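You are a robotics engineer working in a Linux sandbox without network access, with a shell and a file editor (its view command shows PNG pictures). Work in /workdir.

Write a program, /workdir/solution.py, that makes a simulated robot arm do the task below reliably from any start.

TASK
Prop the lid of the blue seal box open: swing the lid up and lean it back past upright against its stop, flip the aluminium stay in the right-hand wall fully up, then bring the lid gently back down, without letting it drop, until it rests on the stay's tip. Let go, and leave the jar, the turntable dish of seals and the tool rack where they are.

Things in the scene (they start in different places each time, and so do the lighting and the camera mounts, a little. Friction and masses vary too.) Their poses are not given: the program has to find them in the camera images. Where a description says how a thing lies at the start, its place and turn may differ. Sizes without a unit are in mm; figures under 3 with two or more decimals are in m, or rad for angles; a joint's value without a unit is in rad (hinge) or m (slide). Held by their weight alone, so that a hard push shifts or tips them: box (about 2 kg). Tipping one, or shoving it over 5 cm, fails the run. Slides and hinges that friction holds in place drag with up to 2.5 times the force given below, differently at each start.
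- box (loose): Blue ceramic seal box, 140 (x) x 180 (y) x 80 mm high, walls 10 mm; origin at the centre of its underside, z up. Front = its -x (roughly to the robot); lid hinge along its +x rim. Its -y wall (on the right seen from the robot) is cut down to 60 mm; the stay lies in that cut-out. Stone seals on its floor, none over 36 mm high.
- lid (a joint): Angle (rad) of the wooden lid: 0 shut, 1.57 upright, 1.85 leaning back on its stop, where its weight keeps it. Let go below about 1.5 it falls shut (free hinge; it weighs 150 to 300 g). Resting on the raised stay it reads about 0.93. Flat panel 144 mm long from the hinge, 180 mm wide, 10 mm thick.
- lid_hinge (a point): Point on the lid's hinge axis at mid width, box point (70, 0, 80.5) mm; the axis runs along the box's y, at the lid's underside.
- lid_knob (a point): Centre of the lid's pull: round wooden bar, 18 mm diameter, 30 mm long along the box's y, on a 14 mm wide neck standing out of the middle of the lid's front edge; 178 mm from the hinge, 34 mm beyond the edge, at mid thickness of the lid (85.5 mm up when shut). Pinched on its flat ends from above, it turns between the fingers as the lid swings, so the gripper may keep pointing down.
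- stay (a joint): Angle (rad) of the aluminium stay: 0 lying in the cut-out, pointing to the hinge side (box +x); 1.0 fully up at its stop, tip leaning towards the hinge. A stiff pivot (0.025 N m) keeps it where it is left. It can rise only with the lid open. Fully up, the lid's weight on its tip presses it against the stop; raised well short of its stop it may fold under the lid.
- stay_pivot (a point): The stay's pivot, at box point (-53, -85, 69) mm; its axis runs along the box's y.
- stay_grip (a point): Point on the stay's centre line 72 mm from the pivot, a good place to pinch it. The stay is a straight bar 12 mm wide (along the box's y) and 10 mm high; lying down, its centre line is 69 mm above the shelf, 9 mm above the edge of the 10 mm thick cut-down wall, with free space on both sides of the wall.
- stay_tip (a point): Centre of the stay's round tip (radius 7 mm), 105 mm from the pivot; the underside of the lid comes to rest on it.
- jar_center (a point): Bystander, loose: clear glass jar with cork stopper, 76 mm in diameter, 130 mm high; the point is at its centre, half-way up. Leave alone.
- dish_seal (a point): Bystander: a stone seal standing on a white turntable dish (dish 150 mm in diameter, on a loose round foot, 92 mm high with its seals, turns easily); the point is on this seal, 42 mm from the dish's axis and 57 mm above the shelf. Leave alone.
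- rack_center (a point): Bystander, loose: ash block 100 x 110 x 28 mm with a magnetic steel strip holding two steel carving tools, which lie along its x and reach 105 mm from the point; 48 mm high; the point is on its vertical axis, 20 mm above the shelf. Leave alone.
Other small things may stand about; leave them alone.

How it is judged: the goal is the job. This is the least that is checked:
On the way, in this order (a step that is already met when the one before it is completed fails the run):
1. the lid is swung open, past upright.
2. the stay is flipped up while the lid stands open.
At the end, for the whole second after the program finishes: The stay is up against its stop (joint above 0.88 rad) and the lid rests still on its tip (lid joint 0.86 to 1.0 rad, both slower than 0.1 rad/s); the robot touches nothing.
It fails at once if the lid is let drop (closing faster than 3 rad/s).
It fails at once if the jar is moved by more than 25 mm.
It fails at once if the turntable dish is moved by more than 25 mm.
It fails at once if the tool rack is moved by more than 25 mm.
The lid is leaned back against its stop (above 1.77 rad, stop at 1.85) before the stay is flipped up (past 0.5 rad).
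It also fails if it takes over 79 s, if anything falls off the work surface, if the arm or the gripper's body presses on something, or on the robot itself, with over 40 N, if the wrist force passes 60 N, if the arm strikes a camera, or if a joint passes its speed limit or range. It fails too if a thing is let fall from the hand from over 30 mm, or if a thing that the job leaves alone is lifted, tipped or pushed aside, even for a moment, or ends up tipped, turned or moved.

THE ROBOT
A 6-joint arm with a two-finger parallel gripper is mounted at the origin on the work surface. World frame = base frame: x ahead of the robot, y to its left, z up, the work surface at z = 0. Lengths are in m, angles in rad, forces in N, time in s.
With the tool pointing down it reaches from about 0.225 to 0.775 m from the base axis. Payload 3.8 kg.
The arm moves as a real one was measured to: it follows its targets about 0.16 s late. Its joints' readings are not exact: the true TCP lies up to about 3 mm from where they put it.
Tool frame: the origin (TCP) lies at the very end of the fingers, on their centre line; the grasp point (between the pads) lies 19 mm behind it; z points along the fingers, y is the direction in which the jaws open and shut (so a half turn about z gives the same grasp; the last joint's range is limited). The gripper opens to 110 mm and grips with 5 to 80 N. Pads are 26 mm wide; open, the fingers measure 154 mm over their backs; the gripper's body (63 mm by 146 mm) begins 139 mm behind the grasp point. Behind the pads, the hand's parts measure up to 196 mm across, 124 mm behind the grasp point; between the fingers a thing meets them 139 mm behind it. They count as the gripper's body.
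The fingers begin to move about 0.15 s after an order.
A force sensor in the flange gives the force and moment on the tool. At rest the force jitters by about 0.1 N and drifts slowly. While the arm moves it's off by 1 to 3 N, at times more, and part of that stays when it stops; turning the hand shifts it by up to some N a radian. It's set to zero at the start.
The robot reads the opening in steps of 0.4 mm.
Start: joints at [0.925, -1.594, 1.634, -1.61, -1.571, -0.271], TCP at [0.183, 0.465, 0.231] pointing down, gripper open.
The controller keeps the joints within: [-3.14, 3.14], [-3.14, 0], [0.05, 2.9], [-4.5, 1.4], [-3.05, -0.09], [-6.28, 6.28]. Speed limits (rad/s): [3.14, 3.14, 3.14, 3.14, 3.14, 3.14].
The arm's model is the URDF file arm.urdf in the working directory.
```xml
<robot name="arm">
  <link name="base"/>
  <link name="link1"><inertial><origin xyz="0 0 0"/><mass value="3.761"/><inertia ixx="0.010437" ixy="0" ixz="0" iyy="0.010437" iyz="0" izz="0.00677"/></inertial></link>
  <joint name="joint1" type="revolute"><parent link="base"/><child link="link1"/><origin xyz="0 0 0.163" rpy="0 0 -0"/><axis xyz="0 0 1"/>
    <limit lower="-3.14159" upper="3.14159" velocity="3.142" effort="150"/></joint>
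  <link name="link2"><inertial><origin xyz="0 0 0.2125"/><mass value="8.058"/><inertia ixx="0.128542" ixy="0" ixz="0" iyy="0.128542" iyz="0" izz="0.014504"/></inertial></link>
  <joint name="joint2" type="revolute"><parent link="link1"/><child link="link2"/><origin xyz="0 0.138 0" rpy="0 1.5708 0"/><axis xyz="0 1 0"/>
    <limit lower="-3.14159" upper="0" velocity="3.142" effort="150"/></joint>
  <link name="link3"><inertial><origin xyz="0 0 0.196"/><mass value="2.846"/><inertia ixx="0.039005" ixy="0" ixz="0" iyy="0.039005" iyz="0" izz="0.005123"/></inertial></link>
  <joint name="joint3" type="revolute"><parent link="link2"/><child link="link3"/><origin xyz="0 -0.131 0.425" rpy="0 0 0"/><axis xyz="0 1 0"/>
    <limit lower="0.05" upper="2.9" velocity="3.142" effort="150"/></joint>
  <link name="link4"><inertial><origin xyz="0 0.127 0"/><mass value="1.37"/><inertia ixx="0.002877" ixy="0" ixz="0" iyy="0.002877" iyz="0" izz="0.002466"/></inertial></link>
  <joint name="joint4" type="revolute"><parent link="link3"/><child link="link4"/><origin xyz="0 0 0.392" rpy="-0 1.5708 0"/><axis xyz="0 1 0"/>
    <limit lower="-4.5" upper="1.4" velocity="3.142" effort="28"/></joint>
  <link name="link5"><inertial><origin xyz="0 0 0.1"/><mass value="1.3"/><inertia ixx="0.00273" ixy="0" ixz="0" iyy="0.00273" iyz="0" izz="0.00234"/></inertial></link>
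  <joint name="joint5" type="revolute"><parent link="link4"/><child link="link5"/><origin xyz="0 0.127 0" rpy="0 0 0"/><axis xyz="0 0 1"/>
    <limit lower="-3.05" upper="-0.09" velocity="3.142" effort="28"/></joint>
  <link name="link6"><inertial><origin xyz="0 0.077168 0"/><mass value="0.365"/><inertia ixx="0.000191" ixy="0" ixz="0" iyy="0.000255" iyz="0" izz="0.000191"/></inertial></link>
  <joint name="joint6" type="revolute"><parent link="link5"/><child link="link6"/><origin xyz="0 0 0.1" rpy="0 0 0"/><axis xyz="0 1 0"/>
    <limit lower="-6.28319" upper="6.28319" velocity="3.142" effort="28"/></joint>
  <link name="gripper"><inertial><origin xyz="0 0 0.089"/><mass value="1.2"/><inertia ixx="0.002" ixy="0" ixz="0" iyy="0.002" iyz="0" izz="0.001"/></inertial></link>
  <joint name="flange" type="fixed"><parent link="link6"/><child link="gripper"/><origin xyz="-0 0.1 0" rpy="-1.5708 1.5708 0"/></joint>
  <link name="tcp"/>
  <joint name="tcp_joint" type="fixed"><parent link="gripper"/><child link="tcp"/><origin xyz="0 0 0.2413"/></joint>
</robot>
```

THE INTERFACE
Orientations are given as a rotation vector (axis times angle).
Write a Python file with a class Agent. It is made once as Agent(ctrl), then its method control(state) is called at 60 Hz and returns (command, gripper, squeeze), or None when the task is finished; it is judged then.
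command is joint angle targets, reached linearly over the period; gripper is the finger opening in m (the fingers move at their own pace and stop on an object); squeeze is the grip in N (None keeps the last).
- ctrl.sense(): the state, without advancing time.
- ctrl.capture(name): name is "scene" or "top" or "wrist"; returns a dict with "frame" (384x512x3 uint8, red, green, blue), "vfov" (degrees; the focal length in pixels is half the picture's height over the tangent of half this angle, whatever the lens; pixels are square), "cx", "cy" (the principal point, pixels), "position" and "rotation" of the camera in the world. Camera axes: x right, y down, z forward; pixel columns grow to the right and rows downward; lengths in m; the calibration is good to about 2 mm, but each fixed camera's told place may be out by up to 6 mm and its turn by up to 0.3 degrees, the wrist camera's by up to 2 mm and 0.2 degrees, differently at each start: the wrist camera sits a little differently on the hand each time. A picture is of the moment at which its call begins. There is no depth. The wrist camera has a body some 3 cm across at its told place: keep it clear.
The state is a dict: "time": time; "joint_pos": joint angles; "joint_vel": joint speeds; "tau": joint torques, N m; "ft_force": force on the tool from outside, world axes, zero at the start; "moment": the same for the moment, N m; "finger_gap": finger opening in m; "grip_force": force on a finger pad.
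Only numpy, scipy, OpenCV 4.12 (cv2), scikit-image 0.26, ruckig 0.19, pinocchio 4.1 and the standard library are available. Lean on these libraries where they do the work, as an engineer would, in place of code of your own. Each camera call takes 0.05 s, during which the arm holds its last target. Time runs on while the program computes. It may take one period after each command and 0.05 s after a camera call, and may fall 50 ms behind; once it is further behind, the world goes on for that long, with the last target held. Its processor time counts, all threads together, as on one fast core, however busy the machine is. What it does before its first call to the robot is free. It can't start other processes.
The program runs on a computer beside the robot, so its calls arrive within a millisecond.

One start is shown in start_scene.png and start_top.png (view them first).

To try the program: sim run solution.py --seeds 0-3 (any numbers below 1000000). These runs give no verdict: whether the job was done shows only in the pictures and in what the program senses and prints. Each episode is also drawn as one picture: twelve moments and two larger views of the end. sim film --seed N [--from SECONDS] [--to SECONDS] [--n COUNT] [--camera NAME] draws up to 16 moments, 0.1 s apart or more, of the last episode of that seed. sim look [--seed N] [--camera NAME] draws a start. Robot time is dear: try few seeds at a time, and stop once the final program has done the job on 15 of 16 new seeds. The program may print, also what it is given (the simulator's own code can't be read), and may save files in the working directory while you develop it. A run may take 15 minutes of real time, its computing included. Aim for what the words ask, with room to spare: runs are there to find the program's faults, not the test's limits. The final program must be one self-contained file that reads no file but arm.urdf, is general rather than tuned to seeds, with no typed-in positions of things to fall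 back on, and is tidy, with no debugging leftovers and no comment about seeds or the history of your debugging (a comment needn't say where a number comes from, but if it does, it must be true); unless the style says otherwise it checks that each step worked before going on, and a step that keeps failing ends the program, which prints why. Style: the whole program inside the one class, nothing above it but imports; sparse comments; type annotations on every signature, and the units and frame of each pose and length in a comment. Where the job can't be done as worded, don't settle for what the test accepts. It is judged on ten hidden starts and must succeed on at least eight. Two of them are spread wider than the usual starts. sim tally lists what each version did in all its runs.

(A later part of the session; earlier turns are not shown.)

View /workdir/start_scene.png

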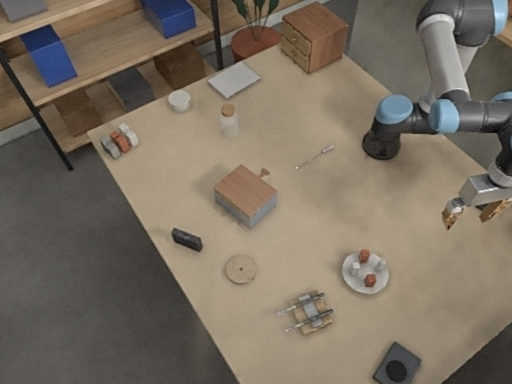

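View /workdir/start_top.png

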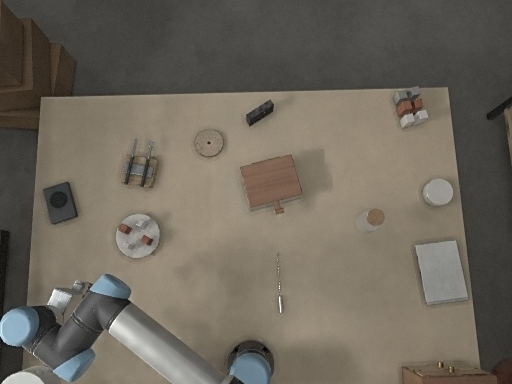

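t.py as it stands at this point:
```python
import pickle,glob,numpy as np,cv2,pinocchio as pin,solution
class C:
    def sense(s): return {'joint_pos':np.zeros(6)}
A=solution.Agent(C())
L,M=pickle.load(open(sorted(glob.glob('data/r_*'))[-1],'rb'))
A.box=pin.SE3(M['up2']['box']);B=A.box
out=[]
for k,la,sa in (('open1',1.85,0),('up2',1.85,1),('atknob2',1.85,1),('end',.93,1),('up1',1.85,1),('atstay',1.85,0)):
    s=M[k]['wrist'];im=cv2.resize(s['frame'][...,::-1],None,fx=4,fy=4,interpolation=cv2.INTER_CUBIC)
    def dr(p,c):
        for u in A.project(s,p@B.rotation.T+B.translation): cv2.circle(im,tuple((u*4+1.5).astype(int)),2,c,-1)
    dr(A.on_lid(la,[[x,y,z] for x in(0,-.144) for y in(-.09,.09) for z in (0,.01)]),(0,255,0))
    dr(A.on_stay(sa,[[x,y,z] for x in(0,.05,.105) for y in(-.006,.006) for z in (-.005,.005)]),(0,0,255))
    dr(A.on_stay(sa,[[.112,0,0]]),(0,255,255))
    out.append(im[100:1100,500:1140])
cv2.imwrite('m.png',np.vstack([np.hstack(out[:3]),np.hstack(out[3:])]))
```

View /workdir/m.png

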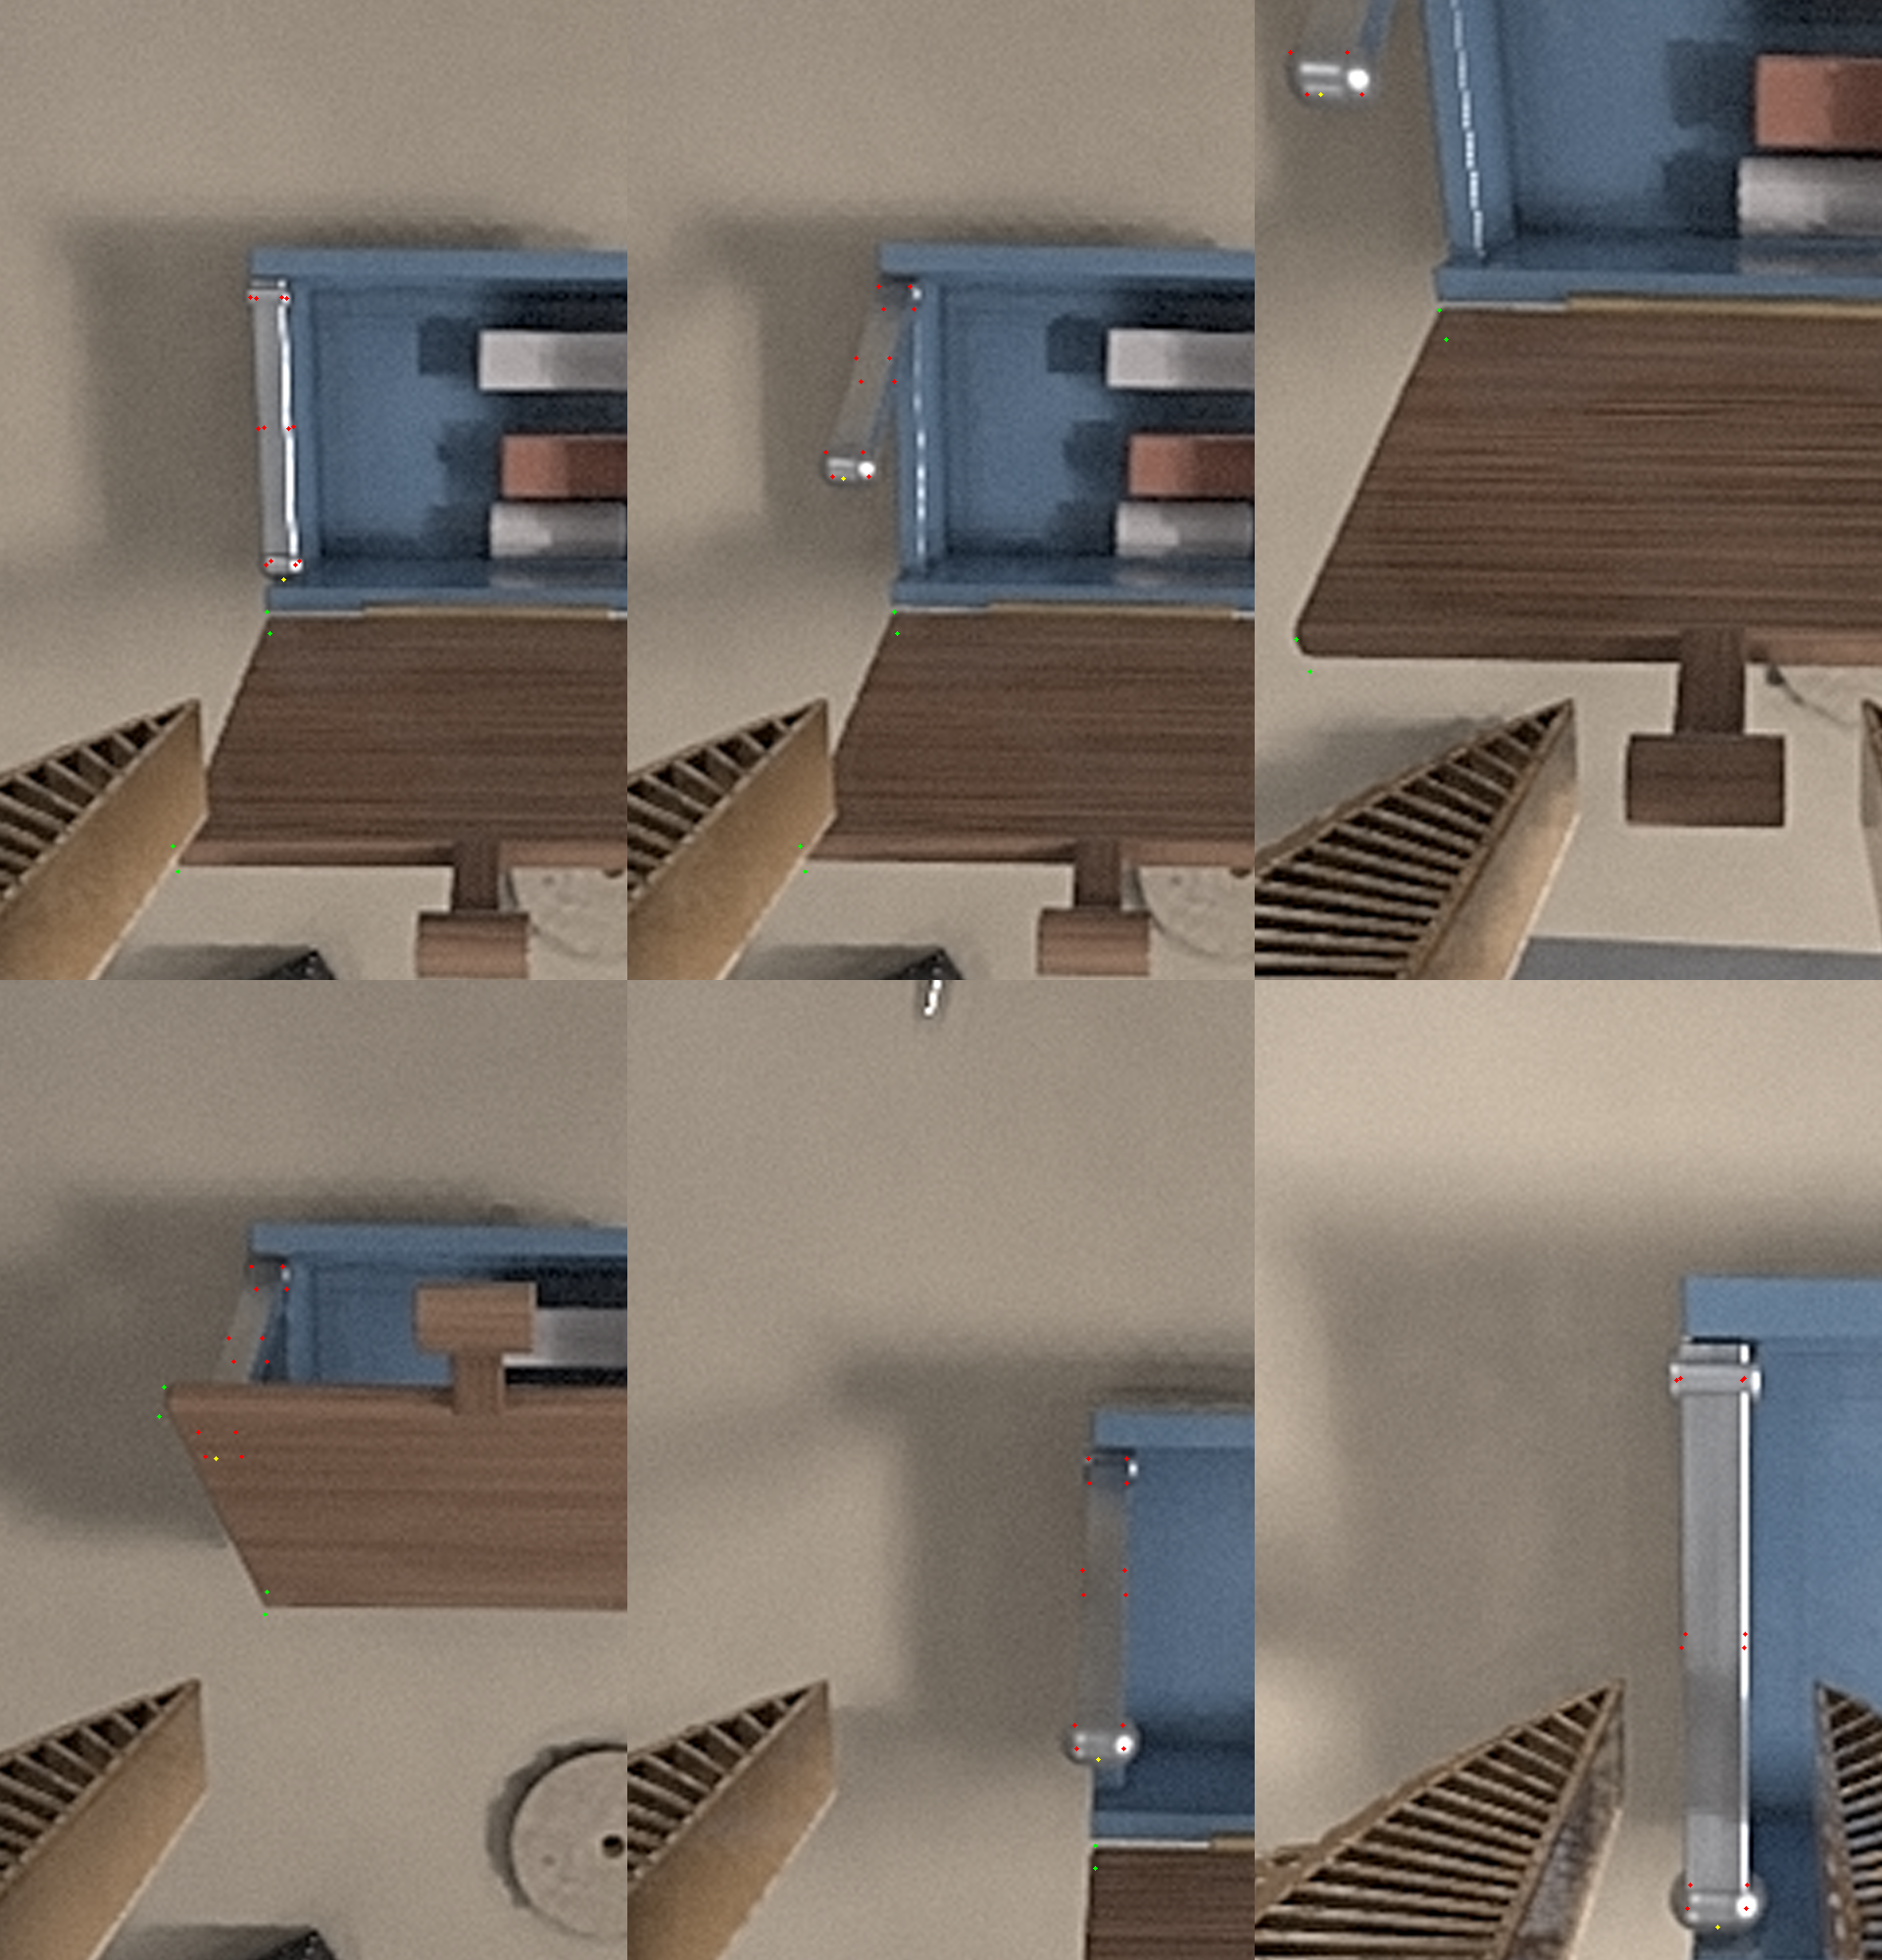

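```bash
cd /workdir; cp solution.py v1.py; cat > solution.py <<'E'
from collections import deque
from collections.abc import Callable, Generator
from itertools import product
from typing import Any

import cv2
import numpy as np
import pinocchio as pin
from scipy.ndimage import gaussian_filter1d, map_coordinates
from scipy.optimize import least_squares


class Agent:
    """Props the lid of the seal box on its stay.

    Units: m, rad, N, s; image coordinates are (column, row) in pixels.
    Frames: world (robot base); box (centre of its underside, x to the hinge, z up);
    lid and stay (at the hinge and the pivot, parallel to the box frame at angle 0).
    """

    Steps = Generator[None, None, Any]  # yields once per control period
    Shot = dict[str, Any]  # a picture with its calibration, as ctrl.capture gives it
    Arc = Callable[[float], pin.SE3]  # angle of lid or stay (rad) -> TCP pose (m, world)

    class Failure(Exception):
        """Ends the program; its text says why."""

    DT = 1 / 60  # s
    SETTLE = 0.4  # s, for the arm to catch up with its target
    ATTEMPTS = 3

    HINGE = np.array([0.070, 0.0, 0.0805])  # m, box frame
    PIVOT = np.array([-0.053, -0.085, 0.069])  # m, box frame
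    KNOB = np.array([-0.178, 0.0, 0.005])  # m, lid frame
    STAY_GRIP = np.array([0.072, 0.0, 0.0])  # m, stay frame
    STAY_TIP = np.array([0.105, 0.0, 0.0])  # m, stay frame
    LID_LENGTH, LID_WIDTH, LID_THICKNESS = 0.144, 0.180, 0.010  # m, lid frame x, y, z
    KNOB_WIDTH, STAY_WIDTH = 0.030, 0.012  # m, along box y
    LID_STOP, LID_PROPPED, STAY_STOP = 1.85, 0.93, 1.0  # rad

    FULL_OPENING = 0.110  # m, between the fingers
    SPARE_OPENING = 0.024  # m, between the fingers, beyond a part's width
    STANDOFF = 0.060  # m, from a part back to the TCP, along tool z
    KNOB_TILT = -0.25  # rad about box y; leaning the hand towards the robot saves reach

    def __init__(self, ctrl: Any) -> None:
        cv2.setNumThreads(1)
        self.model = pin.buildModelFromUrdf("arm.urdf")
        self.data = self.model.createData()
        self.tcp = self.model.getFrameId("tcp")
        self.ctrl = ctrl
        self.state = ctrl.sense()
        self.q = np.array(self.state["joint_pos"])  # rad, joint targets
        self.opening = self.FULL_OPENING
        self.squeeze = 10.0  # N
        self.forces: deque[np.ndarray] = deque(maxlen=6)  # N, world
        self.force_zero = np.zeros(3)  # N, world
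        self.box: pin.SE3 | None = None  # m, box frame in the world
        self.stay_angle = 0.0  # rad, as last seen
        self.stay_down_shot: Agent.Shot | None = None
        self.job = self.run()

    def control(self, state: dict[str, Any]) -> tuple[np.ndarray, float, float] | None:
        self.state = state
        self.forces.append(np.array(state["ft_force"]))
        try:
            next(self.job)
        except StopIteration:
            return None
        except self.Failure as why:
            print(f"Stopped: {why}")
            return None
        return self.q, self.opening, self.squeeze

    # The task

    def run(self) -> Steps:
        self.box = self.find_box()
        yield from self.retry(self.open_lid)
        yield from self.retry(self.raise_stay)
        yield from self.retry(self.lower_lid)
        angle = self.measure_lid(self.ctrl.capture("wrist"), self.LID_PROPPED)
        if angle is None or abs(angle - self.LID_PROPPED) > 0.06:
            raise self.Failure("the lid was let go, but is not seen resting on the stay")
        print(f"Done: the lid rests on the stay at {angle:.2f} rad.")

    def retry(self, step: Callable[[], Steps]) -> Steps:
        """Repeats a step, which returns None on success or else what went wrong."""
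        for _ in range(self.ATTEMPTS):
            problem = yield from step()
            if problem is None:
                return
            print(f"{step.__name__}: {problem}")
        raise self.Failure(f"{step.__name__} failed {self.ATTEMPTS} times: {problem}")

    def open_lid(self) -> Steps:
        self.opening = self.FULL_OPENING
        yield from self.move_joints(self.hand_pose(np.array([0.055, 0.0, 0.23])))  # m, box frame
        angle = self.measure_lid(self.ctrl.capture("wrist"), 0.0)
        if angle is None:
            self.box = self.find_box()
            return "the shut lid is not seen by the wrist camera"
        if not (yield from self.pinch(self.knob_pose(0.0), self.KNOB_WIDTH, 10.0)):
            return "missed the knob"
        start = self.LID_STOP - 0.03
        yield from self.swing(self.knob_pose, 0.0, start, 5.0)
        yield from self.feel_for_stop(self.knob_pose, start, self.LID_STOP + 0.03, 0.02)
        yield from self.let_go(self.KNOB_WIDTH)
        self.stay_down_shot = yield from self.survey()
        angle = self.measure_lid(self.stay_down_shot, self.LID_STOP)
        if angle is None or angle < self.LID_STOP - 0.07:
            return "the lid is not seen leaning on its stop"
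        return None

    def raise_stay(self) -> Steps:
        if not (yield from self.pinch(self.stay_pose(self.stay_angle), self.STAY_WIDTH, 6.0)):
            self.measure_lid((yield from self.survey()), self.LID_STOP)
            return "missed the stay"
        start = max(self.STAY_STOP - 0.08, self.stay_angle)
        yield from self.swing(self.stay_pose, self.stay_angle, start, 3.0)
        stop = yield from self.feel_for_stop(self.stay_pose, start, self.STAY_STOP + 0.1, 0.07)
        yield from self.let_go(self.STAY_WIDTH)
        shot = yield from self.survey()
        if self.measure_lid(shot, self.LID_STOP) is None:
            raise self.Failure("the lid is no longer seen standing open")
        self.stay_angle = self.measure_stay(shot)
        if self.stay_angle < self.STAY_STOP - 0.07:
            return f"the stay is only at {self.stay_angle:.2f} rad"
        return None

    def lower_lid(self) -> Steps:
        if not (yield from self.pinch(self.knob_pose(self.LID_STOP), self.KNOB_WIDTH, 10.0)):
            self.measure_lid((yield from self.survey()), self.LID_STOP)
            return "missed the knob"
        start, end = self.LID_PROPPED + 0.04, self.LID_PROPPED - 0.06
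        yield from self.swing(self.knob_pose, self.LID_STOP, start, 3.5)
        stop = yield from self.feel_for_stop(self.knob_pose, start, end, 0.025)
        if stop is None:
            yield from self.swing(self.knob_pose, end, self.LID_STOP - 0.01, 3.5)
        yield from self.let_go(self.KNOB_WIDTH)
        shot = yield from self.survey()
        if stop is None:
            self.measure_lid(shot, self.LID_STOP)
            self.stay_angle = self.measure_stay(shot)
            if self.stay_angle < self.STAY_STOP - 0.07:
                yield from self.retry(self.raise_stay)
            return "the lid met no support and was leaned back again"
        return None

    def survey(self) -> Steps:
        """Returns a wrist picture from above the open lid's knob, showing lid and stay."""
        yield from self.move(self.knob_pose(self.LID_STOP, -self.STANDOFF - 0.01))
        yield from self.wait(self.SETTLE)
        return self.ctrl.capture("wrist")

    # Geometry

    @staticmethod
    def pitch(angle: float) -> np.ndarray:
        return pin.exp3(np.array([0.0, angle, 0.0]))

    @staticmethod
    def upright_pose(position: np.ndarray, yaw: float) -> pin.SE3:
        """Pose (m, world) at a position (m, world), turned about the vertical."""
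        return pin.SE3(pin.exp3(np.array([0.0, 0.0, yaw])), np.array(position))

    @staticmethod
    def yaw_of(pose: pin.SE3) -> float:
        return float(np.arctan2(pose.rotation[1, 0], pose.rotation[0, 0]))

    def on_lid(self, points: np.ndarray, angle: float) -> np.ndarray:
        """Points (m) from the lid frame to the box frame."""
        return self.HINGE + points @ self.pitch(angle).T

    def on_stay(self, points: np.ndarray, angle: float) -> np.ndarray:
        """Points (m) from the stay frame to the box frame."""
        return self.PIVOT + points @ self.pitch(-angle).T

    def hand_pose(self, point: np.ndarray, tilt: float = 0.0, depth: float = 0.0) -> pin.SE3:
        """TCP pose (m, world), depth (m, tool z) past a point (m, box frame), jaws along box y."""
        rotation = self.pitch(tilt) @ np.diag([1.0, -1.0, -1.0])
        return self.box * pin.SE3(rotation, point + depth * rotation[:, 2])

    def knob_pose(self, angle: float, depth: float = 0.019) -> pin.SE3:
        """TCP pose (m, world), depth (m, tool z) past the knob at a lid angle."""
        return self.hand_pose(self.on_lid(self.KNOB, angle), self.KNOB_TILT, depth)

    def stay_pose(self, angle: float, depth: float = 0.013) -> pin.SE3:
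        """TCP pose (m, world), depth (m, tool z) past the stay's grip point at a stay angle."""
        # Late in the swing the hand turns with the stay, which keeps the wide tip off the pads.
        tilt = -0.08 * np.logaddexp(0.0, (angle - 0.55) / 0.08)
        return self.hand_pose(self.on_stay(self.STAY_GRIP, angle), tilt, depth)

    def fk(self, q: np.ndarray) -> pin.SE3:
        """TCP pose (m, world) at joint angles (rad)."""
        pin.framesForwardKinematics(self.model, self.data, q)
        return self.data.oMf[self.tcp].copy()

    def ik(self, pose: pin.SE3, q: np.ndarray) -> np.ndarray:
        """Joint angles (rad) near q that give a TCP pose (m, world)."""
        for _ in range(50):
            error = pin.log6(self.fk(q).actInv(pose)).vector
            if np.linalg.norm(error) < 1e-6:
                return q
            jacobian = pin.computeFrameJacobian(self.model, self.data, q, self.tcp)
            step = jacobian.T @ np.linalg.solve(jacobian @ jacobian.T + 1e-6 * np.eye(6), error)
            q = q + step * 0.4 / max(0.4, np.abs(step).max())
            q = np.clip(q, self.model.lowerPositionLimit + 0.02, self.model.upperPositionLimit - 0.02)
        raise self.Failure(f"the point {pose.translation.round(3)} is out of reach")

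    # Motion

    def ramp(self, duration: float) -> np.ndarray:
        """Minimum-jerk progress from 0 to 1, one value per period."""
        t = np.linspace(0.0, 1.0, int(duration / self.DT) + 2)[1:]
        return t**3 * (10 - 15 * t + 6 * t**2)

    def wait(self, duration: float) -> Steps:
        for _ in range(round(duration / self.DT)):
            yield

    def aim(self, pose: pin.SE3) -> None:
        """Sets the joint targets for a TCP pose (m, world) close to the last one."""
        q = self.ik(pose, self.q)
        if np.any(np.abs(q - self.q) > 0.8 * self.model.velocityLimit * self.DT):
            raise self.Failure("the path would turn a joint too fast")
        self.q = q

    def move_joints(self, goal: pin.SE3) -> Steps:
        """Swings round the base to a TCP pose (m, world) that points down."""
        start, here = self.q, self.fk(self.q)
        turn = np.arctan2(*goal.translation[1::-1]) - np.arctan2(*here.translation[1::-1])
        guess = start.copy()
        guess[0] += turn
        guess[5] += turn - (self.yaw_of(goal) - self.yaw_of(here))
        travel = self.ik(goal, guess) - start
        for s in self.ramp(max(2.0, 1.1 * np.abs(travel).max())):
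            self.q = start + s * travel
            yield
        yield from self.wait(self.SETTLE)

    def move(self, goal: pin.SE3, speed: float = 0.13, force_limit: float = np.inf) -> Steps:
        """Goes straight to a TCP pose (m, world) at a mean speed (m/s); False if blocked."""
        start = self.fk(self.q)
        shift = goal.translation - start.translation
        turn = pin.log3(start.rotation.T @ goal.rotation)
        for s in self.ramp(max(0.6, np.linalg.norm(shift) / speed, 2 * np.linalg.norm(turn))):
            if np.linalg.norm(self.force()) > force_limit:
                return False
            self.aim(pin.SE3(start.rotation @ pin.exp3(s * turn), start.translation + s * shift))
            yield
        return True

    def force(self) -> np.ndarray:
        """Smoothed force on the tool (N, world) since it was last zeroed."""
        return np.mean(self.forces, axis=0) - self.force_zero

    def zero_force(self) -> Steps:
        yield from self.wait(self.SETTLE)
        self.force_zero = np.mean(self.forces, axis=0)

    def comply(self, force: np.ndarray) -> None:
        """Shifts the box's estimated place with a force (N, world) that shows it to be off."""
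        size = np.linalg.norm(force)
        speed = 0.0005 * np.clip(size - 1.5, 0.0, 6.0)  # m/s
        self.box.translation = self.box.translation + force / max(size, 1e-9) * speed * self.DT

    def pinch(self, pose: pin.SE3, width: float, squeeze: float) -> Steps:
        """Grips a part of a width (m) at a TCP pose (m, world); backs off and is False on a miss."""
        self.opening, self.squeeze = width + self.SPARE_OPENING, squeeze
        above = pose * pin.SE3(np.eye(3), np.array([0.0, 0.0, -self.STANDOFF - 0.02]))  # m, tool
        yield from self.move(above)
        yield from self.zero_force()
        if (yield from self.move(pose, 0.06, force_limit=10.0)):
            yield from self.zero_force()
            in_box = self.box.actInv(pose)  # m, box frame
            across = self.box.rotation[:, 1].copy()
            for self.opening in np.linspace(width + 0.012, width - 0.008, 80):
                self.comply(across * (self.force() @ across))
                self.aim(self.box * in_box)
                yield
            self.opening = 0.0
            yield from self.wait(self.SETTLE)
            if self.holds(width):
                return True
        self.opening = width + self.SPARE_OPENING
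        yield from self.wait(self.SETTLE)
        yield from self.move(above)
        return False

    def holds(self, width: float) -> bool:
        """Whether the fingers press on a part of a width (m)."""
        fits = abs(self.state["finger_gap"] - width) < 0.004
        return fits and self.state["grip_force"] > 0.5 * self.squeeze

    def let_go(self, width: float) -> Steps:
        """Releases a part of a width (m) and backs off along tool z."""
        self.opening = width + self.SPARE_OPENING
        yield from self.wait(0.6)
        if self.state["finger_gap"] < width + 0.5 * self.SPARE_OPENING:
            raise self.Failure("the fingers did not open")
        back = pin.SE3(np.eye(3), np.array([0.0, 0.0, -self.STANDOFF - 0.02]))  # m, tool frame
        yield from self.move(self.fk(self.q) * back, 0.09)

    def tangent(self, arc: Arc, angle: float) -> np.ndarray:
        """Unit direction (world) in which the held point moves as the angle grows."""
        step = arc(angle + 1e-3, 0.0).translation - arc(angle, 0.0).translation
        return step / np.linalg.norm(step)

    def swing(self, arc: Arc, start: float, end: float, duration: float) -> Steps:
        """Carries the held part between two angles, giving way to forces across its arc."""
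        for angle in start + (end - start) * self.ramp(duration):
            force, along = self.force(), self.tangent(arc, angle)
            if np.linalg.norm(force) > 25.0:
                raise self.Failure("the part being swung is jammed")
            self.comply(force - along * (force @ along))
            self.aim(arc(angle))
            yield
        yield from self.wait(self.SETTLE)

    def feel_for_stop(self, arc: Arc, start: float, end: float, speed: float) -> Steps:
        """Creeps on (rad/s) until the held part resists; returns that angle, or None."""
        sign = np.sign(end - start)
        angles = np.arange(start, end, sign * speed * self.DT)
        resistances = []  # N, against the motion
        for i, angle in enumerate(angles):
            resistances.append(-sign * self.force() @ self.tangent(arc, angle))
            if resistances[-1] > min(np.median(resistances[-90:]) + 1.3, 5.5):
                touch = angles[max(i - 10, 0)]  # the arm trails its target
                self.aim(arc(touch))
                yield from self.wait(self.SETTLE)
                return touch
            self.aim(arc(angle))
            yield
        yield from self.wait(self.SETTLE)
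        return None

    # Vision

    @staticmethod
    def project(shot: Shot, points: np.ndarray, frame: pin.SE3) -> np.ndarray:
        """Pixels of points (m) given in a frame (m, world)."""
        world = points @ frame.rotation.T + frame.translation
        seen = (world - shot["position"]) @ pin.exp3(np.asarray(shot["rotation"]))
        focal = shot["frame"].shape[0] / 2 / np.tan(np.radians(shot["vfov"]) / 2)
        return focal * seen[..., :2] / seen[..., 2:] + [shot["cx"], shot["cy"]]

    @staticmethod
    def lab(shot: Shot) -> np.ndarray:
        """The picture in CIE Lab; the wooden lid stands out by its redness, channel 1."""
        return cv2.cvtColor(shot["frame"].astype(np.float32) / 255, cv2.COLOR_RGB2LAB)

    def find_box(self) -> pin.SE3:
        """Rough pose of the shut box (m, world), from its lid's shape in a fixed camera."""
        cell, half = 0.003, 45  # m of the world per map cell; cells
        xs, ys = np.meshgrid(np.arange(0.1, 1.0, cell), np.arange(-0.7, 0.7, cell))  # m, world
        plane = np.dstack([xs, ys, np.full_like(xs, self.HINGE[2] + self.LID_THICKNESS)])
        us, vs = np.meshgrid(*[np.arange(-half, half + 1) * cell] * 2)  # m, world axes
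        for camera in ("top", "scene"):
            shot = self.ctrl.capture(camera)
            pixels = self.project(shot, plane, pin.SE3.Identity()).astype(np.float32)
            red = cv2.remap(self.lab(shot)[..., 1], pixels, None, cv2.INTER_LINEAR)
            red = np.clip(red - np.median(red), -1.0, 6.0)
            matches = []
            for yaw in np.radians(np.arange(-100, 101, 4)):
                x = us * np.cos(yaw) + vs * np.sin(yaw) - self.HINGE[0]  # m, lid frame
                y = np.abs(vs * np.cos(yaw) - us * np.sin(yaw))
                pull = np.where(x < self.KNOB[0] + 0.009, self.KNOB_WIDTH, 0.014)
                width = np.where(x > -self.LID_LENGTH, self.LID_WIDTH, pull)
                shape = (x < 0) & (x > self.KNOB[0] - 0.009) & (y < width / 2)
                scores = cv2.matchTemplate(red, shape.astype(np.float32), cv2.TM_CCOEFF_NORMED)
                _, score, _, (column, row) = cv2.minMaxLoc(scores)
                matches.append((score, yaw, row + half, column + half))
            score, yaw, row, column = max(matches)
            if score > 0.7:
                return self.upright_pose(plane[row, column] * [1, 1, 0], yaw)
        raise self.Failure("the box is not seen by the fixed cameras")

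    def lid_outline(self, shot: Shot, angle: float) -> tuple[np.ndarray, np.ndarray]:
        """Points (m, lid frame) on the lid's silhouette, and their outward normals in the picture."""
        inset = 0.0006  # m, lid frame; the panel's edges are rounded
        side = self.LID_WIDTH / 2 - inset
        corners = np.array(list(product(
            (inset - self.LID_LENGTH, -inset), (-side, side), (inset, self.LID_THICKNESS - inset))))
        pixels = self.project(shot, self.on_lid(corners, angle), self.box)
        hull = cv2.convexHull(pixels.astype(np.float32), returnPoints=False).ravel()
        points, normals = [], []
        for a, b in zip(hull, np.roll(hull, -1)):
            count = int(np.linalg.norm(corners[b] - corners[a]) / 0.004)
            edge = np.linspace(corners[a], corners[b], count)[2:-2]
            du, dv = (pixels[b] - pixels[a]) / np.linalg.norm(pixels[b] - pixels[a])
            points.extend(edge)
            normals.extend([(dv, -du)] * len(edge))
        points, normals = np.array(points), np.array(normals)
        # Leave out the stretches hidden by the hinge barrel and the knob's neck.
        clear = np.abs(points[:, 1]) > np.where(points[:, 0] > -0.01, 0.055, 0.02)
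        return points[clear], normals[clear]

    def measure_lid(self, shot: Shot, expected: float) -> float | None:
        """Fits the lid's outline near an expected angle, refining the box's pose; None if unseen."""
        red = cv2.GaussianBlur(self.lab(shot)[..., 1], (0, 0), 0.8)
        points, normals = self.lid_outline(shot, expected)
        # Box position (m, world), box yaw and lid angle (rad), and how far each may be out.
        prior = np.r_[self.box.translation[:2], 0.0, self.yaw_of(self.box), expected]
        spread = np.array([0.02, 0.02, 0.001, 0.2, 0.2 if expected else 1e-4])

        def outline(x: np.ndarray) -> np.ndarray:
            return self.project(shot, self.on_lid(points, x[4]), self.upright_pose(x[:3], x[3]))

        def residuals(x: np.ndarray, edges: np.ndarray) -> np.ndarray:
            return np.r_[((outline(x) - edges) * normals).sum(axis=1), (x - prior) / spread]

        x = prior
        for reach in (18, 8, 4):  # pixels
            offsets = np.arange(-reach, reach + 0.1, 0.25)
            lines = outline(x)[:, None] + offsets[:, None] * normals[:, None]
            profiles = map_coordinates(red, [lines[..., 1], lines[..., 0]], order=1)
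            falls = -gaussian_filter1d(profiles, 4, order=1)
            edges = lines[np.arange(len(lines)), falls.argmax(axis=1)]
            fit = least_squares(residuals, x, loss="cauchy", x_scale="jac", args=(edges,))
            x = fit.x
        on_edge = (np.abs(fit.fun[: len(points)]) < 1.5) & (falls.max(axis=1) > 0.08)
        if on_edge.mean() < 0.65:
            return None
        self.box = self.upright_pose(x[:3], x[3])
        return float(x[4])

    def measure_stay(self, shot: Shot) -> float:
        """The stay's angle, from where its tip has appeared since it lay down; 0 if nowhere."""
        # The earlier picture is warped onto this one by way of the plane of the box's rim.
        rim = np.array(list(product((-0.07, 0.07), (-0.09, 0.09), [0.08])))  # m, box frame
        warp = cv2.getPerspectiveTransform(
            *[self.project(s, rim, self.box).astype(np.float32) for s in (self.stay_down_shot, shot)])
        before = cv2.warpPerspective(self.lab(self.stay_down_shot), warp, shot["frame"].shape[1::-1])
        change = self.lab(shot) - before
        change = np.linalg.norm(change - cv2.GaussianBlur(change, (0, 0), 5), axis=2)
        angles = np.arange(0.35, 1.15, 0.01)
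        spots = np.array(list(product((-0.003, 0.0, 0.003), np.linspace(-0.007, 0.007, 9), [0.0])))
        scores = []
        for angle in angles:
            u, v = self.project(shot, self.on_stay(self.STAY_TIP, angle) + spots, self.box).T
            scores.append(map_coordinates(change, [v, u], order=1).mean())
        return float(angles[np.argmax(scores)]) if max(scores) > 4.0 else 0.0
E
cat > wrap.txt <<'E'

import pickle, time
_Base = Agent
class Agent(_Base):
    def __init__(self, ctrl):
        self.log=[]; self.marks={}
        super().__init__(ctrl)
    def mark(self,name,shot):
        self.marks[f"{len(self.marks)}{name}"]=dict(t=self.state['time'],box=self.box.homogeneous,state=self.state,wrist=shot)
    def measure_lid(self,shot,e):
        self.mark('lid',shot); b=self.box.copy(); r=super().measure_lid(shot,e); d=b.actInv(self.box)
        print(f"t={self.state['time']:.1f} lid {e} -> {r if r is None else round(r,3)} shift mm {(d.translation*1e3).round(1)} yaw {self.yaw_of(d):.3f}", (np.r_[self.box.translation,self.yaw_of(self.box)].round(4) if e==0 else ''));return r
    def measure_stay(self,shot):
        r=super().measure_stay(shot);print('stay',round(r,2));return r
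    def feel_for_stop(self,arc,*a):
        r=yield from super().feel_for_stop(arc,*a);print('  stop',arc.__name__,r if r is None else round(r,3),'gap',round(self.state['finger_gap']*1e3,1),'F',(self.force()@self.box.rotation).round(1));return r
    def control(self,s):
        r=super().control(s)
        if self.box is not None: self.log.append(np.r_[s['time'],(s['ft_force']-self.force_zero)@self.box.rotation,s['finger_gap'],s['grip_force'],self.box.actInv(self.fk(s['joint_pos'])).translation,self.box.translation])
        if r is None: pickle.dump((np.array(self.log),self.marks),open(f"data/r_{time.time_ns()}.pkl","wb"))
        return r
E
cat > t.py <<'E'
import pickle,glob,numpy as np,cv2,pinocchio as pin,solution,time
class C:
    def sense(s): return {'joint_pos':np.zeros(6)}
    def capture(s,n): return s.d[n]
c=C();A=solution.Agent(c)
L,M=pickle.load(open(sorted(glob.glob('data/r_*'))[0],'rb'))
for k,a in (('view',0),('open1',1.85),('atknob2',1.85),('end',.93),('end',1.85),('end',0),('view',.93),('view',1.85)):
    A.box=pin.SE3(M['up2']['box']);t=time.time();print(k,a,A.measure_lid(M[k]['wrist'],a),A.box.translation,A.yaw_of(A.box),time.time()-t)
A.box=pin.SE3(M['up2']['box']);A.stay_down_shot=M['open1']['wrist'];print(A.measure_stay(M['up2']['wrist']))
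for f in sorted(glob.glob('data/h_*')):
    p=pickle.load(open(f,'rb'));c.d=p['start'];A.box=A.find_box();print(A.box.translation,A.yaw_of(A.box));print(A.measure_lid(p['a']['wrist'],0),A.box.translation,A.yaw_of(A.box))
    c.d={'top':p['start']['scene']};B=A.find_box();print('scene',B.translation,A.yaw_of(B))
E
python t.py
```

```text
view 0 -1.0765894590824228e-07 [5.48375312e-01 5.80355691e-02 3.00758978e-05] 0.06330741277317957 0.1256396770477295
open1 1.85 1.833758940015222 [ 5.50220981e-01  5.87656637e-02 -4.82348768e-04] 0.05529920968084387 0.01695084571838379
atknob2 1.85 1.8420373317473742 [ 0.54890261  0.05923595 -0.00092028] 0.04205291195344296 0.017232894897460938
end 0.93 0.9302876846202274 [ 0.54780496  0.05801351 -0.00329061] 0.053018955788948566 0.014644861221313477
end 1.85 None [0.5485814  0.05801846 0.        ] 0.06299342874363134 0.027858972549438477
end 0 None [0.5485814  0.05801846 0.        ] 0.06299342874363134 0.029752492904663086
view 0.93 None [0.5485814  0.05801846 0.        ] 0.06299342874363134 0.031896352767944336
view 1.85 None [0.5485814  0.05801846 0.        ] 0.06299342874363134 0.02823948860168457
0.9700000000000005
[0.544 0.221 0.   ] 0.9075712110370514
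3.2265256173786556e-07 [0.5541209  0.2108897  0.00078505] 0.9235180454221443
scene [0.556 0.215 0.   ] 0.9075712110370514
[0.553 0.059 0.   ] 0.06981317007977318
-1.9945183445657404e-07 [ 5.48420109e-01  5.80151061e-02 -5.40652118e-05] 0.062417980862623845
scene [0.547 0.068 0.   ] 0.06981317007977318
```

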